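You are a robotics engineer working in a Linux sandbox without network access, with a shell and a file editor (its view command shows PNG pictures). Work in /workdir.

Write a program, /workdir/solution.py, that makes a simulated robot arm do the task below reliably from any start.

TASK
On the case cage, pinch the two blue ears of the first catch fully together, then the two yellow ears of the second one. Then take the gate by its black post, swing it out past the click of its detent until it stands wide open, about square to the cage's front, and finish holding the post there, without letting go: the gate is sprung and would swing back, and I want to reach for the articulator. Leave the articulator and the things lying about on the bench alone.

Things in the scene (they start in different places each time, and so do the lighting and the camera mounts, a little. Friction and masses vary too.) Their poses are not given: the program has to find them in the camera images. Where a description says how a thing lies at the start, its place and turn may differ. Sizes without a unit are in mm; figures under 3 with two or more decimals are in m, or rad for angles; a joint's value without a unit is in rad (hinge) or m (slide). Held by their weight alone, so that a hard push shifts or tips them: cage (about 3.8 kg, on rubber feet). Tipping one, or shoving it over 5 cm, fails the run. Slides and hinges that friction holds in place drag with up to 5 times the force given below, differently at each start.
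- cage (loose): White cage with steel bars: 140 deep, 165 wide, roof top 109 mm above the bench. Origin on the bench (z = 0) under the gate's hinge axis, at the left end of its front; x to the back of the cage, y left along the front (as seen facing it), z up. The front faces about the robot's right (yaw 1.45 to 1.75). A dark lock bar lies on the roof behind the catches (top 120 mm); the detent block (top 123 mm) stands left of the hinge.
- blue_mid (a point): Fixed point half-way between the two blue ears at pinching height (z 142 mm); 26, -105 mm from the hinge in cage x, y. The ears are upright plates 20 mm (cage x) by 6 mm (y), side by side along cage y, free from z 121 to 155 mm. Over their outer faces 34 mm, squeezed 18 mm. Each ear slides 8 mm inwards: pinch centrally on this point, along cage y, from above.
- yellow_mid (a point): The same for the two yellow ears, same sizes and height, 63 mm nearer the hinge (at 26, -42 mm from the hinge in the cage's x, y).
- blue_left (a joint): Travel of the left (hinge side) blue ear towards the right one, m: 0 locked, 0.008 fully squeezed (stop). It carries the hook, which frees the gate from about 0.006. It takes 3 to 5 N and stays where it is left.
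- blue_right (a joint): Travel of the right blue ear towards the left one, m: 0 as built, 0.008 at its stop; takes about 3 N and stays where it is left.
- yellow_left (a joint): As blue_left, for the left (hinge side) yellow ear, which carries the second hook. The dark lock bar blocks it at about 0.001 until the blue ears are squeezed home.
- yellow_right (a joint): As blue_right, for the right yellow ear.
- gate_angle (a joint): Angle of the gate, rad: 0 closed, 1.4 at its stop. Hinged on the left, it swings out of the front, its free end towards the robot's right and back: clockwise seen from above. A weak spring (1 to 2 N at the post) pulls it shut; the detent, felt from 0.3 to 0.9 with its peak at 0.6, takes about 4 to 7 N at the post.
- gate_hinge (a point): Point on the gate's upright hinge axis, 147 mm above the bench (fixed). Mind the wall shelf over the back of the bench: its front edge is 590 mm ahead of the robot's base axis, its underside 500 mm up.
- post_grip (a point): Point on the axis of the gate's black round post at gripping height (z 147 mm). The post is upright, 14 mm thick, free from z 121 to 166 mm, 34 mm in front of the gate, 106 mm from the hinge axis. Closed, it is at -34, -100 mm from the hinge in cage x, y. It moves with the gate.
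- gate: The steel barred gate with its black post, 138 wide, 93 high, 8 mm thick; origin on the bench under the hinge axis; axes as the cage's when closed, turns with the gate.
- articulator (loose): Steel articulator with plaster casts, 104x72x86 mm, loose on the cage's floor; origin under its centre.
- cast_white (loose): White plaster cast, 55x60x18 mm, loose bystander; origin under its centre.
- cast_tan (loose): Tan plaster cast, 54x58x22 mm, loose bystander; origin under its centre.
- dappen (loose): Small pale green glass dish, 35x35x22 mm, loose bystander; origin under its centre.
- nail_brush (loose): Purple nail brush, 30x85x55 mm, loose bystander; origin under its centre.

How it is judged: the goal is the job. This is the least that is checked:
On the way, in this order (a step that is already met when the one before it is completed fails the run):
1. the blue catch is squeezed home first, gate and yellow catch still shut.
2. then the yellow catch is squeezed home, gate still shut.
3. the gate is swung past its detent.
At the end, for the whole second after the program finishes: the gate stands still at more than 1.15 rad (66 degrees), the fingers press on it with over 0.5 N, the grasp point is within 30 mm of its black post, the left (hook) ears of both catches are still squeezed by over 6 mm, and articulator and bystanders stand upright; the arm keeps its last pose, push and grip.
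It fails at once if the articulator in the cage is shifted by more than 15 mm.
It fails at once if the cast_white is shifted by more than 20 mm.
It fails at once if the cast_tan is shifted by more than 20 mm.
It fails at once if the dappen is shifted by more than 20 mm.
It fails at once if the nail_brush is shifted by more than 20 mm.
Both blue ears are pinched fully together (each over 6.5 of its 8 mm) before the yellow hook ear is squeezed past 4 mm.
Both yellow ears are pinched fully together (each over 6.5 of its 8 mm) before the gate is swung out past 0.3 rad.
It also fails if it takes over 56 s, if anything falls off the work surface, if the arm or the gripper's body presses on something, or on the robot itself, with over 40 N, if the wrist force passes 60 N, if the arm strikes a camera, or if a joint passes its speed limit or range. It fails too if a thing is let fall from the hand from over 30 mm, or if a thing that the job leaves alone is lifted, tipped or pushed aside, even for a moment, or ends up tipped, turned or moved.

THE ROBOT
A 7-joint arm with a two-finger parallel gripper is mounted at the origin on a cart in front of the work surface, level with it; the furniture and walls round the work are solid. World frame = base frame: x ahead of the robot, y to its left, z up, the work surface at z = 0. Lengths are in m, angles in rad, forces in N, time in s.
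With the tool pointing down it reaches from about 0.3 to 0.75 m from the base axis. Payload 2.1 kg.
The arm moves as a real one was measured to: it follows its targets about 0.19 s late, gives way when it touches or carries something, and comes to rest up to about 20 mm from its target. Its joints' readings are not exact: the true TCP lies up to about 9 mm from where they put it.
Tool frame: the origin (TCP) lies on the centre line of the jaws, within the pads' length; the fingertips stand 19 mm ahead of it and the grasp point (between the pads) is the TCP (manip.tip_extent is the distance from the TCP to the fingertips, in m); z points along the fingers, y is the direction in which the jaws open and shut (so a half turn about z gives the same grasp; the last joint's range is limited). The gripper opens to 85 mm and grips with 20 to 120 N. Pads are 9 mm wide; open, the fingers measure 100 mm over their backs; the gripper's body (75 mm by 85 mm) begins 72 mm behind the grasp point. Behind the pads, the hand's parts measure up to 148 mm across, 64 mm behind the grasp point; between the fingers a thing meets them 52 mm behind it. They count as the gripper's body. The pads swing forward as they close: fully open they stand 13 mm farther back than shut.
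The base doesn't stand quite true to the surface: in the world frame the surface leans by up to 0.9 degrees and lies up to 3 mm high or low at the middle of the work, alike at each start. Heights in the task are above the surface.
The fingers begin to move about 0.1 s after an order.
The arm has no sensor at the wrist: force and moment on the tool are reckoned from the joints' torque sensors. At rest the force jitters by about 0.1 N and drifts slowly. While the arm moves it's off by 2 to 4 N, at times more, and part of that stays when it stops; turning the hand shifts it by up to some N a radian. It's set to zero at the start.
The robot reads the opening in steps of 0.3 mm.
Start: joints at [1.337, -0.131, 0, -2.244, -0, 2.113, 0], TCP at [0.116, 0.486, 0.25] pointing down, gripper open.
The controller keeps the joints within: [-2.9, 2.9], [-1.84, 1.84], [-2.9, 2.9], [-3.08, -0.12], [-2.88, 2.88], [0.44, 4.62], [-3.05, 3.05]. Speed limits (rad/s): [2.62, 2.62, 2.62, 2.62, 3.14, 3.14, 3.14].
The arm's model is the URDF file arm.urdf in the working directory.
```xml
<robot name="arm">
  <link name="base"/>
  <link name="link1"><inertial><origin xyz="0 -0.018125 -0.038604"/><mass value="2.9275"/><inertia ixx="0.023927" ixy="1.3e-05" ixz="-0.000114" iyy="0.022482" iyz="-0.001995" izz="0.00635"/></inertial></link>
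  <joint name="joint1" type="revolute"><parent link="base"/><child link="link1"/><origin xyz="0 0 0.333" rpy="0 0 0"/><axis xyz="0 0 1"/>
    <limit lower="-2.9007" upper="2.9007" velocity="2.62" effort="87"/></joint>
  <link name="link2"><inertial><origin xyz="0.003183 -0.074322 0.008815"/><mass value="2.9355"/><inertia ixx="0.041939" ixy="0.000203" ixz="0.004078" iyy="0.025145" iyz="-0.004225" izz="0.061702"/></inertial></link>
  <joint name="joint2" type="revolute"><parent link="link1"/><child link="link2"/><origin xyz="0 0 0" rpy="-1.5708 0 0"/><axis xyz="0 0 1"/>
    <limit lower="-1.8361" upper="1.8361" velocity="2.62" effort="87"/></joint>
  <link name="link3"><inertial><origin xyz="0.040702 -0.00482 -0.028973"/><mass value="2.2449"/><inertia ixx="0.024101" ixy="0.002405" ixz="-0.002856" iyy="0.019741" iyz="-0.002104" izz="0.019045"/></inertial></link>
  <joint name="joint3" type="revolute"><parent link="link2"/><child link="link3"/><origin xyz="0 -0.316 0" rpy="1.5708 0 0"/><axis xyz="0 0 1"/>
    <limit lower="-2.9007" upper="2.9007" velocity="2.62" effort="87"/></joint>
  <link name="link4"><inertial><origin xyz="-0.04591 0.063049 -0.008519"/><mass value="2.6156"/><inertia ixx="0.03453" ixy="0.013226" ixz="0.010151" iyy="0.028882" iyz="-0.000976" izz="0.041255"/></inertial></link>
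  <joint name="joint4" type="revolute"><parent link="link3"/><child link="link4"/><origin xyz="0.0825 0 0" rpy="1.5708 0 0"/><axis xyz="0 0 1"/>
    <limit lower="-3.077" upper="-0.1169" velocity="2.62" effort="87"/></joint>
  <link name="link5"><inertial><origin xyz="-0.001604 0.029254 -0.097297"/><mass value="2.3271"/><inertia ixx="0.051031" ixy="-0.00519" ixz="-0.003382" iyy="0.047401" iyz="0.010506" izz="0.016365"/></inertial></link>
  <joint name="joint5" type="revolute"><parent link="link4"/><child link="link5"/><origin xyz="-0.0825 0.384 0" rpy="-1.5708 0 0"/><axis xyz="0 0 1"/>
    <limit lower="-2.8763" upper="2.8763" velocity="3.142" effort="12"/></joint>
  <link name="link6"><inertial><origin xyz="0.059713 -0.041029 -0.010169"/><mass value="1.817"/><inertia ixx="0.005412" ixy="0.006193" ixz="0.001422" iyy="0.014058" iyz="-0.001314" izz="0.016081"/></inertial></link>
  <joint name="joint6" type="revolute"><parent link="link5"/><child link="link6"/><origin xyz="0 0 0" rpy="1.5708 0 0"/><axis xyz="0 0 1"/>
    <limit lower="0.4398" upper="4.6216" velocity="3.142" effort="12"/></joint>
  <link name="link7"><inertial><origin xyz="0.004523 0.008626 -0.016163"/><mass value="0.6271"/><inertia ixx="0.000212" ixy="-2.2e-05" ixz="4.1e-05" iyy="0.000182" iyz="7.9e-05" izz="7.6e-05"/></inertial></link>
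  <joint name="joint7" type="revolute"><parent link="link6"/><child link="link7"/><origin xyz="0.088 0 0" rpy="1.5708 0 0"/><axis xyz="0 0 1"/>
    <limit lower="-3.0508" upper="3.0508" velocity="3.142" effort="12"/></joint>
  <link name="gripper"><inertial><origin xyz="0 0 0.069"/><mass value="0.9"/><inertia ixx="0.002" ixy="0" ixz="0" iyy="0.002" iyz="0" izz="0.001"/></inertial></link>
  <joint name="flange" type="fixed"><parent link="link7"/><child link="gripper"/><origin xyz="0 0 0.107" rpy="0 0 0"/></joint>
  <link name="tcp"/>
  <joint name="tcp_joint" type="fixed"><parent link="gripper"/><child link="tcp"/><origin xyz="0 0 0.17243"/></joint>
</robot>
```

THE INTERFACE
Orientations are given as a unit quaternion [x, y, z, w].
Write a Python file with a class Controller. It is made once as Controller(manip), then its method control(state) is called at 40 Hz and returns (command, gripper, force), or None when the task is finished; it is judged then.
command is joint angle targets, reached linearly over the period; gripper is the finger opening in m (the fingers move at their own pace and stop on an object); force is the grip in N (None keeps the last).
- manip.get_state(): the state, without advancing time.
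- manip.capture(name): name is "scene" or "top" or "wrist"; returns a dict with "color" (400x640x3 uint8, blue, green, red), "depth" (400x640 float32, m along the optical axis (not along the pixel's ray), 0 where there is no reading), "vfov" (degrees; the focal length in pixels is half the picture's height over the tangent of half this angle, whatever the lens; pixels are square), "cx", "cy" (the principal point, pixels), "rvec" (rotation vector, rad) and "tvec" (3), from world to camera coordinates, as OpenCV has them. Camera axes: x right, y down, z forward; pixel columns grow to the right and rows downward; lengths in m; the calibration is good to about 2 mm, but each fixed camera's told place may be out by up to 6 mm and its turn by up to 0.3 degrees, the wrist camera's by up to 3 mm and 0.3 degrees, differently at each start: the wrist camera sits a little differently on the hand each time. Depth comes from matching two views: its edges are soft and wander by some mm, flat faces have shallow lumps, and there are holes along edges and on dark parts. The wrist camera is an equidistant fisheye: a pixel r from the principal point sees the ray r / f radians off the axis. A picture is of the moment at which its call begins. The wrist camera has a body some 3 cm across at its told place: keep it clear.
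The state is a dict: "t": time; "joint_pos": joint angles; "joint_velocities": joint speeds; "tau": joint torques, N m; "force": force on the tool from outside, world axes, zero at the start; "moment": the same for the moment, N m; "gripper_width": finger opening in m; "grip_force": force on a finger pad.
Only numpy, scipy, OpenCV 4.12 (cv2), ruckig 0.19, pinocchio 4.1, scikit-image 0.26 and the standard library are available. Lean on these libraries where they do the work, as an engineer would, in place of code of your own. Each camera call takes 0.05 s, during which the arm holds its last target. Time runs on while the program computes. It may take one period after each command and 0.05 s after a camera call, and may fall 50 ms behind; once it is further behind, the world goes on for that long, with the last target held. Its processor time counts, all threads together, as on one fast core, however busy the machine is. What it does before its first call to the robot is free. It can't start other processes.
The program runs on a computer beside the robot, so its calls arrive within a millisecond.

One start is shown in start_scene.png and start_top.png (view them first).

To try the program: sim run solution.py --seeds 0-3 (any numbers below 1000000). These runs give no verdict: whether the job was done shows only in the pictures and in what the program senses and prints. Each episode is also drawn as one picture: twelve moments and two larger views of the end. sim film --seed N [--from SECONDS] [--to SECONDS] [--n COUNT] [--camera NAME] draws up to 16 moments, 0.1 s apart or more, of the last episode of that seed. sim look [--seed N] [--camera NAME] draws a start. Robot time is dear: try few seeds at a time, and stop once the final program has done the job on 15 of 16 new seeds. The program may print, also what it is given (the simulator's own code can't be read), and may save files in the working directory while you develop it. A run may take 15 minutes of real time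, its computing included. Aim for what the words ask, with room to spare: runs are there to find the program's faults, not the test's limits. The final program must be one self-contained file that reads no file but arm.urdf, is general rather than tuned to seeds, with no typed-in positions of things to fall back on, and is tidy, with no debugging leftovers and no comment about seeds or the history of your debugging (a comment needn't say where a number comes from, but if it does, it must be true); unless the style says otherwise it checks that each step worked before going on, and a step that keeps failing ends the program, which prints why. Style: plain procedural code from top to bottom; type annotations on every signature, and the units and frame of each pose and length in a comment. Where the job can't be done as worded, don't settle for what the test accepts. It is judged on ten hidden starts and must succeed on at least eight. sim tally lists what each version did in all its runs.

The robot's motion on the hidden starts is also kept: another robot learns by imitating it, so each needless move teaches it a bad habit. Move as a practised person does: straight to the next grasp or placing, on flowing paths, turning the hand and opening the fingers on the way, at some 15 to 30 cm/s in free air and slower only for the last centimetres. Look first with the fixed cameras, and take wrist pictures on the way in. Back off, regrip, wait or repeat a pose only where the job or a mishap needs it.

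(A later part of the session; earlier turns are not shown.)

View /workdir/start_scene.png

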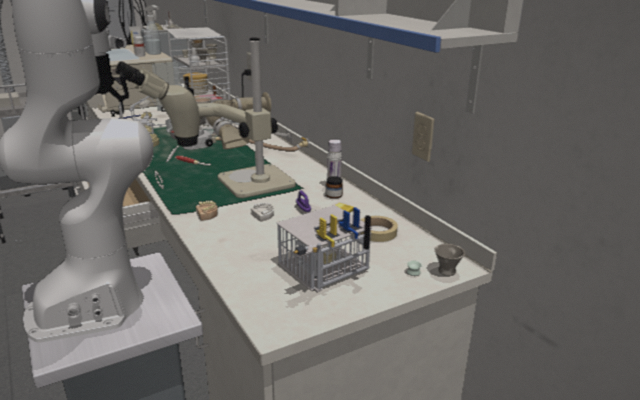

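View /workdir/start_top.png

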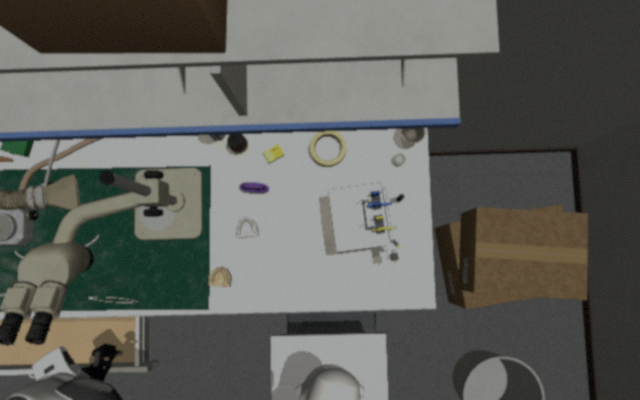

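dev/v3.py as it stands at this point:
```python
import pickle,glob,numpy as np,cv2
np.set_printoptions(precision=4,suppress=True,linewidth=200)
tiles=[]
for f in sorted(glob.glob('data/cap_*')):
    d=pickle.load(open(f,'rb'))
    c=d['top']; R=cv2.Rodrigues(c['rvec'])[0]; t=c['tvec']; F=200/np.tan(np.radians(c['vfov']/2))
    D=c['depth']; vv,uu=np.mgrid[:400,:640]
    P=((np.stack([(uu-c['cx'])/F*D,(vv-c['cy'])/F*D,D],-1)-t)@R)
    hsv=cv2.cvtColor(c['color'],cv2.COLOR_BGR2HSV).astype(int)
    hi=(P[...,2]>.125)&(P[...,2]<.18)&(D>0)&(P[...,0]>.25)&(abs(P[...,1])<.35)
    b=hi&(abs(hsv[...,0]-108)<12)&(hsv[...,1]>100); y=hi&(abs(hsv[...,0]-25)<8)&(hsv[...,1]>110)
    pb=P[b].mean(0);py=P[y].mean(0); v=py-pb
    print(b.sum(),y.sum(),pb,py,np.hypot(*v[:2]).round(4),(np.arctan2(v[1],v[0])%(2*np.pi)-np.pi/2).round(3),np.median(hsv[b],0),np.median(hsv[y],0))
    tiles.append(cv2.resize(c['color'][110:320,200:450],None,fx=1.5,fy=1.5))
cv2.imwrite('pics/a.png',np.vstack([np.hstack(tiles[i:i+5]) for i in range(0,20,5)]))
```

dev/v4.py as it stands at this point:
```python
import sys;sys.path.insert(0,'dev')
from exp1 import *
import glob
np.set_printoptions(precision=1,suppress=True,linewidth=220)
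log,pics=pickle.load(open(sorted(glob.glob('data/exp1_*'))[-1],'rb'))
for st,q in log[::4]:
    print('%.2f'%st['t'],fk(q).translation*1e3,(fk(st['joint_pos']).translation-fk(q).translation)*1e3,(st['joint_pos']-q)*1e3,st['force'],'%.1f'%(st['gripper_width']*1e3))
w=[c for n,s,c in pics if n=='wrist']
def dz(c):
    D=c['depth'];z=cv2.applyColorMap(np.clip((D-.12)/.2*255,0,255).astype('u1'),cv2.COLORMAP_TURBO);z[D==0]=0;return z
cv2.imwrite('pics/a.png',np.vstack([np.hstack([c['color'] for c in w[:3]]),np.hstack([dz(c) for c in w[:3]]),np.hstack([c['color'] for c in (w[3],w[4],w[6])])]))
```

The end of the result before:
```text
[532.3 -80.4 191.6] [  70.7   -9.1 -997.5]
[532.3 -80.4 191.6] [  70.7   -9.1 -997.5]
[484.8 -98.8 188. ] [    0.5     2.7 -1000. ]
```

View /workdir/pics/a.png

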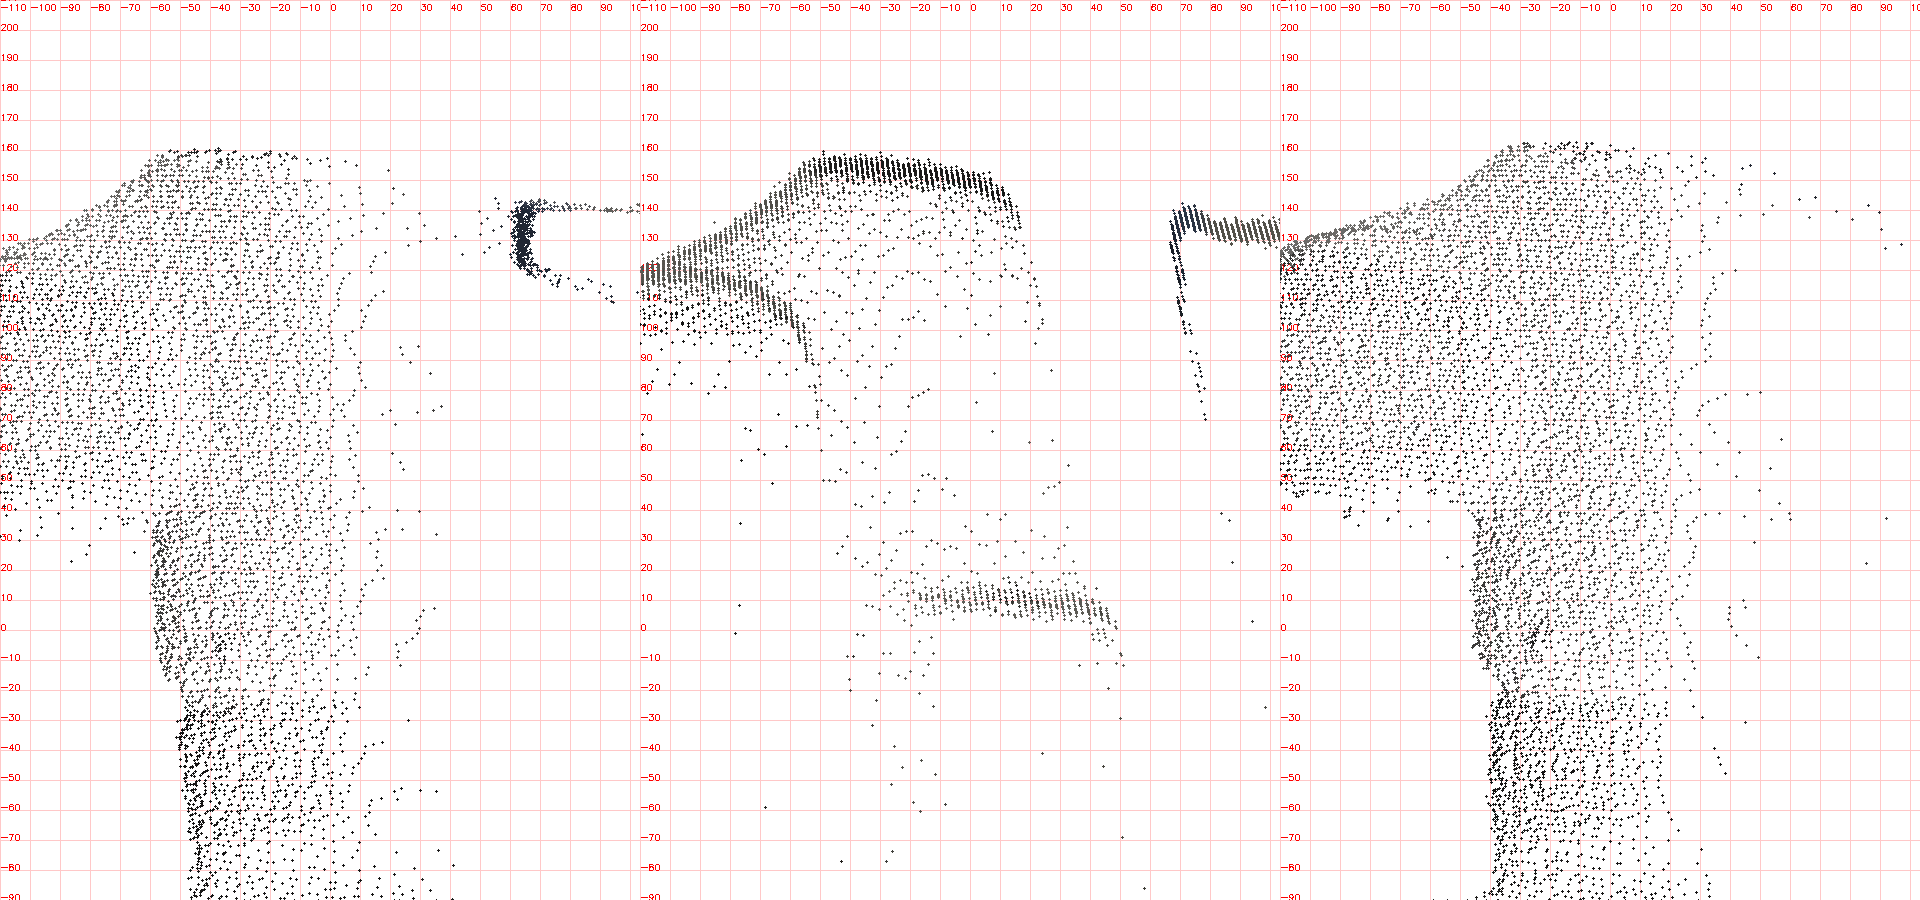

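```bash
cd /workdir; cat > solution.py <<'E'
"""Pinch the cage's blue and yellow catches, then swing its gate open and hold it.

Units are m, rad, N and s throughout.
World frame: the robot's base, x ahead, y left, z up.
Cage frame: on the bench under the hinge, x to the cage's back, y left, z up.
Tool frame: at the TCP, z along the fingers, y across the jaws.
A "cage pose" is [x, y, z, yaw] of the cage frame in the world.
A "hand pose" is [x, y, z, yaw, tilt_x, tilt_y] in the world: the TCP, the heading of
the tool's x axis, and the rotation vector that tilts the tool from straight down.
"""
from collections.abc import Callable, Iterator
from dataclasses import dataclass, field
from typing import Any

import cv2
import numpy as np
import pinocchio as pin
import ruckig
from scipy.optimize import least_squares

Command = tuple[np.ndarray, float, float]  # joint targets (rad), opening (m), grip (N)
Steps = Iterator[Command]
Shape = Callable[[float], np.ndarray]  # share of a move done -> change of the hand pose

# The cage: m and rad, cage frame.
CATCHES = {"blue": np.array([0.026, -0.105, 0.142]), "yellow": np.array([0.026, -0.042, 0.142])}
HUES = {"blue": (98, 120), "yellow": (17, 36)}  # OpenCV hue, 0 to 180
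EAR_HALF = np.array([0.010, 0.003])  # half sizes in x and y
EAR_TOP = 0.155
EARS_APART = 0.034  # over the outer faces, along y
EARS_HOME = 0.018
POST = np.array([-0.034, -0.100, 0.147])  # grip point with the gate shut
POST_RADIUS = 0.007
POST_TOP = 0.166
ROOF_TOP = 0.109
GATE_OPEN = 1.385  # the swing's aim, just short of the stop at 1.4
GATE_WIDE = 1.32  # least angle that counts as done

# The hand and its surroundings: m.
PAD_HALF_WIDTH = 0.0045  # tool x
EAR_OPENING = 0.048  # passes the ears and still clears the neighbouring catch
POST_OPENING = 0.038
GRIP_LIFT = 0.003  # TCP above the grip points, so that the tips clear the sliders
TIP_CLEARANCE = 0.008  # fingertips over whatever they cross
WRIST_MAX_X = 0.531  # world x of the wrist's axis that leaves 15 mm to the shelf
SHELF_OVER_TCP = 0.31  # height of the shelf's underside over the hovering TCP
BENCH_BOX = np.array([[0.25, -0.40, 0.12], [0.62, 0.33, 0.18]])  # world: where ears are sought

# Forces: N.
EAR_GRIP = 40.0
POST_GRIP = 50.0
BUMP_FORCE = 15.0
JAM_FORCE = 30.0
TRIES = 3

# Limits of a move: speed, acceleration and jerk, in m or rad and s.
TRAVEL = (0.30, 0.7, 4.0)
HOP = (0.20, 0.8, 6.0)
LOWER = (0.09, 0.35, 2.5)
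TRIM = (0.06, 0.4, 4.0)
SWING = (1.0, 2.0, 10.0)
TURN_RADIUS = 0.10  # m of path that a turn of the hand by one rad is timed as

# The arm follows its targets like a delayed spring and damper with dry joint friction.
PERIOD = 0.025
DELAY = 0.085
JOINT_STIFFNESS = np.array([40.0, 30.0, 50.0, 25.0, 35.0, 25.0, 10.0])  # N m / rad
JOINT_DAMPING = np.array([4.4, 6.6, 5.5, 5.5, 3.3, 2.2, 1.1])  # N m s / rad
FLANGE_STIFFNESS = np.array([350.0] * 3 + [17.0] * 3)  # N / m, N m / rad
FLANGE_DAMPING = np.array([25.0] * 3 + [1.0] * 3)  # N s / m, N m s / rad
FRICTION = np.array([0.5, 0.85, 0.6, 0.95, 0.7, 0.85, 0.35])  # N m
TORQUE_BIAS = np.array([0.0, -1.2, 0.3, 1.0, -0.1, 0.3, 0.0])  # N m
GAIN_P = 0.6
GAIN_I = 2.0  # 1 / s
GAIN_CREEP = 3.0  # 1 / s: turns a joint's error into the speed whose friction is offset
CREEP_SPEED = 0.015  # rad / s at which most of the friction is offset
MAX_TRIM = 0.03  # rad: bound on the integral term, and so on how hard it can push
SOLVED_JOINTS = [0, 1, 3, 4, 5, 6]  # joint 3 keeps its start angle

MODEL = pin.buildModelFromUrdf("arm.urdf")
DATA = MODEL.createData()
TCP = MODEL.getFrameId("tcp")
FLANGE = MODEL.getFrameId("gripper")


class Failure(Exception):
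    """A step did not work; the message says why."""


@dataclass
class Move:
    """One jerk-limited stroke. Strokes that overlap in time add up to a flowing path."""
    start: float
    profile: ruckig.Trajectory  # share done, 0 to 1, over time
    shape: Shape


@dataclass
class Rig:
    """What the program knows about the robot and the cage."""
    manip: Any
    state: dict
    origin: np.ndarray  # hand pose before the first move
    joints: np.ndarray  # planned joint angles
    opening: float  # ordered
    grip: float = EAR_GRIP
    holding: bool = False  # the fingers are on something, so the arm must yield
    moves: list[Move] = field(default_factory=list)
    trim: np.ndarray = field(default_factory=lambda: np.zeros(7))  # integral term, rad
    camera_error: np.ndarray = field(default_factory=lambda: np.zeros(3))  # m, tool frame
    cage: np.ndarray = field(default_factory=lambda: np.zeros(4))  # cage pose
    gate: float = 0.0  # gate angle
    spans: dict[str, float] = field(default_factory=lambda: dict.fromkeys(CATCHES, EARS_APART))


# ---------------------------------------------------------------- geometry

def turn_z(angle: float) -> np.ndarray:
    """Rotation matrix about the upright axis."""
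    return pin.rpy.rpyToMatrix(0.0, 0.0, angle)


def to_world(cage: np.ndarray, points: np.ndarray) -> np.ndarray:
    """Cage-frame points in the world frame (m)."""
    return points @ turn_z(cage[3]).T + cage[:3]


def to_cage(cage: np.ndarray, points: np.ndarray) -> np.ndarray:
    """World points in the cage frame (m)."""
    return (points - cage[:3]) @ turn_z(cage[3])


def gate_angle_at(points: np.ndarray) -> np.ndarray:
    """Gate angle that would put the post at these cage-frame points (m)."""
    return np.angle((POST[0] + 1j * POST[1]) / (points[..., 0] + 1j * points[..., 1]))


def tool_frame(joints: np.ndarray) -> pin.SE3:
    """The tool frame in the world."""
    pin.framesForwardKinematics(MODEL, DATA, joints)
    return DATA.oMf[TCP].copy()


def solve_joints(pose: np.ndarray, guess: np.ndarray) -> np.ndarray:
    """Joint angles for a hand pose, by Newton steps from a nearby guess."""
    rotation = pin.exp3(np.array([pose[4], pose[5], 0.0])) @ pin.rpy.rpyToMatrix(np.pi, 0.0, pose[3])
    joints = guess.copy()
    for _ in range(3):
        tool = tool_frame(joints)
        error = np.concatenate([pose[:3] - tool.translation, pin.log3(rotation @ tool.rotation.T)])
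        jacobian = pin.computeFrameJacobian(MODEL, DATA, joints, TCP, pin.LOCAL_WORLD_ALIGNED)
        joints[SOLVED_JOINTS] += np.linalg.solve(jacobian[:, SOLVED_JOINTS], error)
    return joints


def grip_pose(cage: np.ndarray, point: np.ndarray, yaw: float) -> np.ndarray:
    """Hand pose on a cage-frame point (m), with the tool's x axis at yaw in the cage frame.

    Near the shelf the wrist leans towards cage +y, no further than it has to.
    """
    position = to_world(cage, point + [0.0, 0.0, GRIP_LIFT])
    lean = max(0.0, position[0] - WRIST_MAX_X) / (SHELF_OVER_TCP * max(np.sin(cage[3]), 0.5))
    return np.array([*position, cage[3] + yaw, -lean * np.cos(cage[3]), -lean * np.sin(cage[3])])


def catch_pose(rig: Rig, colour: str) -> np.ndarray:
    """Hand pose for pinching a catch: jaws along cage y, camera over the cage's front."""
    return grip_pose(rig.cage, CATCHES[colour], 0.0)


def post_pose(rig: Rig) -> np.ndarray:
    """Hand pose on the post: jaws square to the gate, so that the pads push and need not rub."""
    return grip_pose(rig.cage, turn_z(-rig.gate) @ POST, -np.pi / 2 - rig.gate)


# ---------------------------------------------------------------- seeing

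def point_cloud(picture: dict, fisheye: bool) -> tuple[np.ndarray, np.ndarray]:
    """World points (m) and their HSV colours. Of the fisheye only the near field is used."""
    depth = picture["depth"]
    rows, columns = np.nonzero((depth > 0) & (depth < (0.32 if fisheye else 1.5)))
    focal = depth.shape[0] / 2 / np.tan(np.radians(picture["vfov"]) / 2)
    x, y = (columns - picture["cx"]) / focal, (rows - picture["cy"]) / focal
    z = depth[rows, columns]
    spread = z
    if fisheye:
        off_axis = np.maximum(np.hypot(x, y), 1e-9)
        spread = z * np.tan(off_axis) / off_axis
    rotation = cv2.Rodrigues(picture["rvec"])[0]
    points = (np.column_stack([x * spread, y * spread, z]) - picture["tvec"]) @ rotation
    return points, cv2.cvtColor(picture["color"], cv2.COLOR_BGR2HSV)[rows, columns]


def thin(points: np.ndarray, count: int) -> np.ndarray:
    """About count of the points, evenly picked."""
    return points[::max(1, len(points) // count)]


def box_distance(excess: np.ndarray) -> np.ndarray:
    """Signed distance (m) to a solid, from how far each point lies beyond each of its faces."""
    return np.linalg.norm(np.maximum(excess, 0.0), axis=1) + np.minimum(excess.max(axis=1), 0.0)


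def find_ears(points: np.ndarray, hsv: np.ndarray) -> dict[str, np.ndarray]:
    """World points (m) on the upper part of each catch's ears."""
    raised = np.flatnonzero((hsv[:, 1] > 80) & (hsv[:, 2] > 25) & (points[:, 2] > BENCH_BOX[0, 2]))
    raised = raised[((points[raised] > BENCH_BOX[0]) & (points[raised] < BENCH_BOX[1])).all(axis=1)]
    ears = {}
    for colour, (low, high) in HUES.items():
        found = points[raised[(hsv[raised, 0] >= low) & (hsv[raised, 0] <= high)]]
        if len(found) >= 10:
            found = found[np.linalg.norm(found - np.median(found, axis=0), axis=1) < 0.05]
        if len(found) < 10:
            raise Failure(f"the {colour} ears are not in sight")
        ears[colour] = found[found[:, 2] > np.percentile(found[:, 2], 90) - 0.022]
    return ears


def rough_cage(ears: dict[str, np.ndarray]) -> np.ndarray:
    """Cage pose at z = 0, good to some mm, from the middles of the two catches."""
    blue, yellow = (np.percentile(ears[colour], [10, 90], axis=0).mean(axis=0) for colour in CATCHES)
    along = (yellow - blue)[:2]
    if abs(np.linalg.norm(along) - np.linalg.norm(CATCHES["yellow"] - CATCHES["blue"])) > 0.015:
        raise Failure("the blue and yellow things in sight are not spaced like the catches")
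    yaw = np.arctan2(-along[0], along[1])
    origin = (blue + yellow - turn_z(yaw) @ (CATCHES["blue"] + CATCHES["yellow"])) / 2
    return np.array([origin[0], origin[1], 0.0, yaw])


def fit_cage(ears: dict[str, np.ndarray], spans: dict[str, float]) -> np.ndarray:
    """Cage pose that lays the four ears, each pair at its known span (m), on their points."""
    picked = {colour: thin(found, 200) for colour, found in ears.items()}
    points = np.vstack(list(picked.values()))
    counts = [len(found) for found in picked.values()]
    middles = np.repeat([CATCHES[colour][:2] for colour in picked], counts, axis=0)
    offsets = np.repeat([[0.0, spans[colour] / 2 - EAR_HALF[1]] for colour in picked], counts, axis=0)

    def misfit(cage: np.ndarray) -> np.ndarray:
        local = to_cage(cage, points)
        beside = np.abs(np.abs(local[:, :2] - middles) - offsets) - EAR_HALF
        return box_distance(np.column_stack([beside, local[:, 2] - EAR_TOP]))

    guess = rough_cage(ears)
    guess[2] = np.percentile(points[:, 2], 90) - EAR_TOP
    fit = least_squares(misfit, guess, loss="cauchy", f_scale=0.0007, x_scale=[1, 1, 1, 15],
                        ftol=1e-3, max_nfev=20)
    if np.mean(np.abs(fit.fun) < 0.0015) < 0.7:
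        raise Failure("the ears do not look as they should")
    return fit.x


def find_gate(cage: np.ndarray, points: np.ndarray, hsv: np.ndarray) -> float:
    """Gate angle, from the black post's points (m, world) on its circle round the hinge."""
    local = to_cage(cage, points[hsv[:, 2] < 70])
    local = local[(local[:, 2] > POST_TOP - 0.035) & (local[:, 2] < POST_TOP + 0.004)]
    off_circle = np.abs(np.hypot(local[:, 0], local[:, 1]) - np.hypot(POST[0], POST[1]))
    local = thin(local[(off_circle < POST_RADIUS + 0.003) & (gate_angle_at(local) > -0.15)], 200)
    if len(local) < 30:
        raise Failure("the post is not in sight")

    def misfit(angle: np.ndarray) -> np.ndarray:
        beside = np.linalg.norm((local - turn_z(-angle[0]) @ POST)[:, :2], axis=1) - POST_RADIUS
        return box_distance(np.column_stack([beside, local[:, 2] - POST_TOP]))

    guess = [np.median(gate_angle_at(local))]
    return float(least_squares(misfit, guess, loss="cauchy", f_scale=0.0007, ftol=1e-3, gtol=None).x[0])


def calibrate_camera(rig: Rig) -> None:
    """Find how far the wrist camera misplaces things (m, tool frame) from its view of the pads."""
    state = rig.manip.get_state()
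    points, _ = point_cloud(rig.manip.capture("wrist"), fisheye=True)
    tool = tool_frame(state["joint_pos"])
    local = (points - tool.translation) @ tool.rotation
    half = state["gripper_width"] / 2
    local = local[(np.abs(local[:, 2] + 0.008) < 0.007) & (np.abs(local[:, 0]) < 0.009)
                  & (np.abs(np.abs(local[:, 1]) - half) < 0.007)]
    if len(local) < 60:
        raise Failure("the wrist camera does not see the pads")

    def misfit(error: np.ndarray) -> np.ndarray:
        return box_distance(np.column_stack([-PAD_HALF_WIDTH - (local[:, 0] - error[0]),
                                             half - np.abs(local[:, 1] - error[1])]))

    rig.camera_error[:2] = least_squares(misfit, np.zeros(2), loss="cauchy", f_scale=0.0007).x


def look_from_above(rig: Rig) -> Steps:
    """Find the cage roughly with the fixed top camera."""
    rig.cage = rough_cage(find_ears(*point_cloud(rig.manip.capture("top"), fisheye=False)))
    yield from tick(rig)


def look_from_wrist(rig: Rig) -> Steps:
    """Find the cage and the gate exactly, spreading the work so that the arm keeps moving."""
    shift = tool_frame(rig.state["joint_pos"]).rotation @ rig.camera_error
    picture = rig.manip.capture("wrist")
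    points, hsv = point_cloud(picture, fisheye=True)
    points -= shift
    yield from tick(rig)
    cage = fit_cage(find_ears(points, hsv), rig.spans)
    yield from tick(rig)
    rig.cage, rig.gate = cage, find_gate(cage, points, hsv)


# ---------------------------------------------------------------- moving

def planned_pose(rig: Rig, time: float) -> np.ndarray:
    """Hand pose of the plan at a time; np.inf gives the pose where it ends."""
    pose = rig.origin.copy()
    for move in rig.moves:
        if time >= move.start + move.profile.duration:
            pose += move.shape(1.0)
        elif time > move.start:
            pose += move.shape(move.profile.at_time(time - move.start)[0][0])
    return pose


def add_move(rig: Rig, shape: Shape, length: float, limits: tuple[float, float, float]) -> None:
    """Start a stroke of the given length (m or rad) on top of those under way."""
    request = ruckig.InputParameter(1)
    request.current_position, request.target_position = [0.0], [1.0]
    request.max_velocity, request.max_acceleration, request.max_jerk = (
        [limit / max(length, 1e-4)] for limit in limits)
    profile = ruckig.Trajectory(1)
    ruckig.Ruckig(1).calculate(request, profile)
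    rig.moves.append(Move(rig.state["t"] + PERIOD, profile, shape))


def head_for(rig: Rig, pose: np.ndarray, height: float, limits: tuple[float, float, float]) -> None:
    """Start a straight stroke that makes the plan end at a hand pose, but at this world z (m)."""
    change = np.array([*pose[:2], height, *pose[3:]]) - planned_pose(rig, np.inf)
    length = max(np.linalg.norm(change[:3]), TURN_RADIUS * np.linalg.norm(change[3:]))
    add_move(rig, lambda share: share * change, length, limits)


def tick(rig: Rig) -> Steps:
    """Send one joint target that makes the soft, sticky arm follow the plan, DELAY late."""
    now = rig.state["t"]
    before, wanted, after, due = (solve_joints(planned_pose(rig, now + lead), rig.joints)
                                  for lead in (-PERIOD, 0.0, PERIOD, -DELAY))
    rig.joints = wanted
    speed = (after - before) / (2 * PERIOD)
    acceleration = (after - 2 * wanted + before) / PERIOD ** 2
    error = due - rig.state["joint_pos"]
    creep = np.zeros(7)
    if not rig.holding:
        creep = GAIN_CREEP * error
        rig.trim = np.clip(rig.trim + GAIN_I * PERIOD * np.clip(error, -0.005, 0.005), -MAX_TRIM, MAX_TRIM)
    jacobian = pin.computeFrameJacobian(MODEL, DATA, wanted, FLANGE, pin.LOCAL_WORLD_ALIGNED)
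    stiffness = np.diag(JOINT_STIFFNESS) + jacobian.T * FLANGE_STIFFNESS @ jacobian
    damping = np.diag(JOINT_DAMPING) + jacobian.T * FLANGE_DAMPING @ jacobian
    torque = (pin.crba(MODEL, DATA, wanted) @ acceleration + damping @ speed + TORQUE_BIAS
              + FRICTION * np.tanh((speed + creep) / CREEP_SPEED))
    yield wanted + np.linalg.solve(stiffness, torque) + GAIN_P * error + rig.trim, rig.opening, rig.grip


def wait(rig: Rig, duration: float) -> Steps:
    """Follow the plan for a while."""
    end = rig.state["t"] + duration
    while rig.state["t"] < end:
        yield from tick(rig)


def come_within(rig: Rig, distance: float) -> Steps:
    """Follow the plan until it is this near (m) to its end in world x and y."""
    while np.linalg.norm((planned_pose(rig, np.inf) - planned_pose(rig, rig.state["t"]))[:2]) > distance:
        yield from tick(rig)


def finish_moves(rig: Rig, force_limit: float, early: float = 0.0) -> Steps:
    """Follow the plan until `early` s before its end. Halt if the force changes by force_limit."""
    end = max(move.start + move.profile.duration for move in rig.moves) + DELAY - early
    force_before = rig.state["force"].copy()
    while rig.state["t"] < end:
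        if np.linalg.norm(rig.state["force"] - force_before) > force_limit:
            rig.origin, rig.moves = planned_pose(rig, rig.state["t"] - DELAY), []
            rig.origin[:3] = tool_frame(rig.state["joint_pos"]).translation
            raise Failure("the hand ran into something")
        yield from tick(rig)


def hover_height(rig: Rig, top: float) -> float:
    """World z (m) of the TCP at which the fingertips clear a height in the cage frame (m)."""
    return rig.cage[2] + top + rig.manip.tip_extent + TIP_CLEARANCE


def let_go(rig: Rig, opening: float, height: float) -> Steps:
    """Open the fingers (m) and rise to a world z (m); returns while the hand is still rising."""
    rig.opening = opening
    yield from wait(rig, 0.1)
    rig.holding = False
    head_for(rig, planned_pose(rig, np.inf), height, HOP)
    while planned_pose(rig, rig.state["t"])[2] < height - 0.022:
        yield from tick(rig)


def lower_onto(rig: Rig, pose: np.ndarray) -> Steps:
    """Bend the path down onto a hand pose, and check that the hand gets there."""
    yield from come_within(rig, 0.020)
    head_for(rig, pose, pose[2], LOWER)
    yield from finish_moves(rig, BUMP_FORCE, early=0.1)
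    deadline = rig.state["t"] + 1.5
    while True:
        tool = tool_frame(rig.state["joint_pos"])
        miss = (pose[:3] - tool.translation) @ tool.rotation  # m, tool frame
        if (np.abs(miss) < [0.0015, 0.003, 0.004]).all():
            return
        if rig.state["t"] > deadline:
            raise Failure(f"the hand stopped {1000 * np.linalg.norm(miss):.0f} mm from its grip")
        yield from tick(rig)


def close_on(rig: Rig, width: float, force: float, slack: float) -> Steps:
    """Close the fingers until they stall, and check that they did at this width (m)."""
    rig.opening, rig.grip, rig.holding = 0.0, force, True
    widths = []
    yield from wait(rig, 0.2)
    while len(widths) < 5 or (widths[-5] - widths[-1] > 0.0002 and len(widths) < 80):
        yield from tick(rig)
        widths.append(rig.state["gripper_width"])
    if not width - 0.003 < widths[-1] < width + slack:
        raise Failure(f"the fingers stopped at {1000 * widths[-1]:.1f} mm, not {1000 * width:.0f} mm")


# ---------------------------------------------------------------- the job

def persist(what: str, attempt: Callable[[int], Steps]) -> Steps:
    """Run attempt(0), attempt(1), ... until one works, and give up after TRIES."""
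    for count in range(TRIES):
        try:
            yield from attempt(count)
            return
        except Failure as failure:
            print(f"{what}, try {count + 1}: {failure}")
    raise Failure(f"{what} failed {TRIES} times")


def back_off_and_look(rig: Rig, opening: float) -> Steps:
    """After a mishap: let go, rise clear of everything and find cage and gate anew."""
    yield from let_go(rig, opening, hover_height(rig, POST_TOP) + 0.03)
    yield from finish_moves(rig, np.inf)
    yield from look_from_wrist(rig)


def approach(rig: Rig) -> Steps:
    """Travel towards the blue catch, and correct the aim with a wrist picture on the way in."""
    height = hover_height(rig, POST_TOP) + 0.015
    rig.opening = EAR_OPENING
    head_for(rig, catch_pose(rig, "blue"), height, TRAVEL)
    yield from come_within(rig, 0.075)
    yield from persist("looking at the cage", lambda count: look_from_wrist(rig))


def pinch(rig: Rig, colour: str, count: int) -> Steps:
    """Squeeze one catch home; count is the number of earlier tries."""
    if count:
        yield from back_off_and_look(rig, EAR_OPENING)
    pose = catch_pose(rig, colour)
    head_for(rig, pose, planned_pose(rig, np.inf)[2], HOP)
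    yield from lower_onto(rig, pose)
    lean_slack = 0.028 * np.linalg.norm(pose[4:])  # m: leaning pads meet the ears at their ends
    yield from close_on(rig, EARS_HOME, EAR_GRIP * (1 + count / 2), 0.0009 + lean_slack)
    rig.spans[colour] = EARS_HOME


def move_on(rig: Rig, opening: float, top: float) -> Steps:
    """Leave a squeezed catch, looking at the cage meanwhile; top (m, cage z) is to be crossed."""
    rig.opening = opening
    yield from tick(rig)
    yield from persist("looking at the cage", lambda count: look_from_wrist(rig))
    yield from let_go(rig, opening, hover_height(rig, top))


def open_gate(rig: Rig, count: int) -> Steps:
    """Take the post and carry it round the hinge, the hand turning with the gate."""
    if count:
        yield from back_off_and_look(rig, POST_OPENING)
    pose = post_pose(rig)
    head_for(rig, pose, planned_pose(rig, np.inf)[2], HOP)
    yield from lower_onto(rig, pose)
    yield from close_on(rig, 2 * POST_RADIUS, POST_GRIP, 0.003)

    sweep = GATE_OPEN - rig.gate
    arm = pose[:3] - rig.cage[:3]  # m, world: from the hinge's foot to the TCP

    def arc(share: float) -> np.ndarray:
        turned = turn_z(-share * sweep) - np.eye(3)
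        return np.array([*(turned @ arm), -share * sweep, *(turned[:2, :2] @ pose[4:])])

    add_move(rig, arc, abs(sweep), SWING)
    yield from finish_moves(rig, JAM_FORCE)
    yield from wait(rig, 0.4)
    if abs(rig.state["gripper_width"] - 2 * POST_RADIUS) > 0.003:
        raise Failure("the post slipped from the fingers")
    rig.gate = float(gate_angle_at(to_cage(rig.cage, tool_frame(rig.state["joint_pos"]).translation)))
    if rig.gate < GATE_WIDE:
        raise Failure(f"the gate stopped at {rig.gate:.2f} rad")


def job(rig: Rig) -> Steps:
    """The whole task, from top to bottom."""
    try:
        calibrate_camera(rig)
        yield from persist("finding the cage", lambda count: look_from_above(rig))
        yield from approach(rig)
        yield from persist("pinching the blue catch", lambda count: pinch(rig, "blue", count))
        yield from move_on(rig, EAR_OPENING, EAR_TOP)
        yield from persist("pinching the yellow catch", lambda count: pinch(rig, "yellow", count))
        yield from move_on(rig, POST_OPENING, POST_TOP)
        yield from persist("opening the gate", lambda count: open_gate(rig, count))
        print(f"Done: holding the gate open at {np.degrees(rig.gate):.0f} degrees.")
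    except Failure as failure:
        print(f"Giving up: {failure}.")


class Controller:
    """Hands the robot's state to the job and the job's commands to the robot."""

    def __init__(self, manip: Any) -> None:
        state = manip.get_state()
        tool = tool_frame(state["joint_pos"])
        start = np.array([*tool.translation, np.arctan2(tool.rotation[1, 0], tool.rotation[0, 0]), 0.0, 0.0])
        self.rig = Rig(manip, state, start, state["joint_pos"].copy(), state["gripper_width"])
        self.steps = job(self.rig)

    def control(self, state: dict) -> Command | None:
        self.rig.state = state
        return next(self.steps, None)
E
cat > dev/t1.py <<'E'
import sys,glob,pickle,time;sys.path.insert(0,'.')
from solution import *
np.set_printoptions(precision=1,suppress=True,linewidth=200)
class M:
    tip_extent=.019
    def __init__(s,d):s.d=d
    def get_state(s):return s.d['state']
    def capture(s,n):return s.d[n]
for f in sorted(glob.glob('data/cap_*')):
    c=Controller(M(pickle.load(open(f,'rb'))));t=time.process_time();calibrate_camera(c.rig);t1=time.process_time();list(look_from_above(c.rig));t2=time.process_time()
    e=find_ears(*point_cloud(c.rig.manip.capture('top'),False))
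    print(c.rig.camera_error*1e3,c.rig.cage*1e3,catch_pose(c.rig,'blue')*1e3,post_pose(c.rig)*1e3,[len(v) for v in e.values()],'%.3f %.3f'%(t1-t,t2-t1))
log,pics=pickle.load(open(sorted(glob.glob('data/exp1_*'))[-1],'rb'))
for n,s,p in pics:
    if n!='wrist':continue
    t=time.process_time();P,h=point_cloud(p,True);t1=time.process_time();e=find_ears(P,h);cg=fit_cage(e,c.rig.spans);t2=time.process_time();g=find_gate(cg,P,h);t3=time.process_time()
    print(rough_cage(e)*1e3,cg*1e3,round(g,4),np.array([t1-t,t2-t1,t3-t2])*1e3)
E
OMP_NUM_THREADS=1 OPENBLAS_NUM_THREADS=1 python3 dev/t1.py
```

```text
[ 0.8 -0.6  0. ] [ 446.6 -137.7    0.  1891.3] [ 538.   -79.9  145.  1891.3    7.5  -22.7] [ 552.2 -138.4  150.   320.5   22.7  -68.4] [56, 59] 0.013 0.021
[0.1 2.2 0. ] [ 433.3  -20.5    0.  1953.2] [ 521.    42.8  145.  1953.2    0.    -0. ] [538.8 -14.7 150.  382.4  10.1 -25.1] [45, 46] 0.009 0.016
[ 1. -0.  0.] [ 450.1  -82.5    0.  1782.6] [ 547.2  -35.   145.  1782.6   11.3  -52.4] [555.  -94.7 150.  211.8  16.6 -77.3] [49, 52] 0.007 0.015
[-0.8  0.5  0. ] [ 420.   -60.1    0.  1628.6] [ 523.3  -28.   145.  1628.6    0.    -0. ] [521.8 -88.2 150.   57.8   0.   -0. ] [49, 45] 0.007 0.015
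[-2.6 -0.1  0. ] [ 413.7 -156.6    0.  1693.4] [ 514.7 -117.9  145.  1693.4    0.    -0. ] [ 517.1 -178.1  150.   122.6    0.    -0. ] [54, 55] 0.007 0.014
[-0.9 -0.4  0. ] [ 406.  -210.3    0.  1621.1] [ 509.6 -179.1  145.  1621.1    0.    -0. ] [ 507.6 -239.3  150.    50.3    0.    -0. ] [40, 43] 0.007 0.014
[-1.7  0.6  0. ] [ 388.4 -196.4    0.  1469.8] [ 495.5 -181.1  145.  1469.8   -0.    -0. ] [ 484.4 -240.3  150.  -101.    -0.    -0. ] [46, 52] 0.008 0.016
[-0.8  1.5  0. ] [ 423.5 -106.2    0.  1852.9] [ 517.1  -52.   145.  1852.9    0.    -0. ] [ 529.  -111.   150.   282.1    0.    -0. ] [55, 46] 0.009 0.016
[-1.  -0.8  0. ] [ 424.8  -70.7    0.  1493.9] [ 531.5  -52.9  145.  1493.9   -0.1   -1.5] [ 521.9 -112.3  150.   -76.9   -0.    -0. ] [46, 38] 0.008 0.016
[ 1.6 -0.4  0. ] [ 367.9 -222.6    0.  1455.1] [ 475.2 -208.9  145.  1455.1   -0.    -0. ] [ 463.3 -267.9  150.  -115.7   -0.    -0. ] [51, 57] 0.008 0.017
[1.  2.6 0. ] [ 390.1 -173.9    0.  1509.9] [ 496.5 -154.3  145.  1509.9   -0.    -0. ] [ 487.9 -213.9  150.   -60.9   -0.    -0. ] [29, 58] 0.008 0.015
[-0.4  1.3  0. ] [ 410.9  -70.6    0.  1806.3] [ 506.9  -20.8  145.  1806.3    0.    -0. ] [516.1 -80.3 150.  235.5   0.   -0. ] [45, 51] 0.007 0.015
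[-2.2  0.6  0. ] [ 440.1  -79.4    0.  1594.9] [ 544.4  -50.9  145.  1594.9    1.   -43.2] [ 540.8 -111.   150.    24.1    0.8  -31.8] [53, 45] 0.009 0.016
[ 0.7 -0.   0. ] [ 439.  -196.3    0.  1778.1] [ 536.4 -149.2  145.  1778.1    3.6  -17.3] [ 543.8 -208.9  150.   207.3    8.7  -41.3] [54, 81] 0.008 0.016
[-0.9 -1.1  0. ] [ 421.2  -47.6    0.  1677.6] [ 522.8  -10.6  145.  1677.6    0.    -0. ] [524.2 -70.8 150.  106.8   0.   -0. ] [42, 57] 0.008 0.016
[-1.2  3.3  0. ] [ 361.5 -194.7    0.  1393.3] [ 469.4 -187.6  145.  1393.3   -0.    -0. ] [ 453.9 -245.8  150.  -177.5   -0.    -0. ] [46, 48] 0.008 0.015
[-2.6  1.3  0. ] [ 368.2 -183.5    0.  1168.2] [ 475.  -200.7  145.  1168.2   -0.    -0. ] [ 446.9 -254.   150.  -402.6   -0.    -0. ] [34, 53] 0.008 0.016
[0.7 0.7 0. ] [ 361.9 -229.2    0.  1228.8] [ 469.5 -239.9  145.  1228.8   -0.    -0. ] [ 444.7 -294.7  150.  -342.    -0.    -0. ] [49, 50] 0.007 0.014
[ 0.7 -0.1  0. ] [ 409.1  -74.9    0.  1876.7] [ 501.4  -18.5  145.  1876.7    0.    -0. ] [514.7 -77.2 150.  305.9   0.   -0. ] [45, 55] 0.008 0.014
[-0.2  2.1  0. ] [ 385.  -178.     0.  1225.1] [ 492.6 -189.2  145.  1225.1   -0.    -0. ] [ 467.5 -243.9  150.  -345.7   -0.    -0. ] [47, 55] 0.008 0.015
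[ 446.2 -140.8    0.  1867.8] [ 446.7 -139.     6.6 1862.8] 0.0067 [59.3  5.7  2.9]
[ 447.3 -142.2    0.  1877.5] [ 446.5 -139.5    6.  1870.8] 0.0013 [25.6  5.2  3.1]
[ 446.8 -141.3    0.  1870.5] [ 446.  -138.9    6.1 1868.7] -0.0003 [35.5  5.6  3. ]
[ 446.3 -142.9    0.  1878.7] [ 446.  -139.6    6.1 1866.3] -0.0006 [9.3 5.7 3. ]
[ 446.7 -143.1    0.  1883.7] [ 446.2 -139.8    6.1 1867.1] -0.0021 [15.   5.3  3. ]
[ 446.1 -142.5    0.  1875.7] [ 446.3 -139.9    6.  1868.7] -0.0011 [11.1  5.8  2.7]
[ 447.4 -145.     0.  1903.2] [ 446.2 -139.7    6.  1867.4] -0.0016 [8.3 5.  2.5]
```

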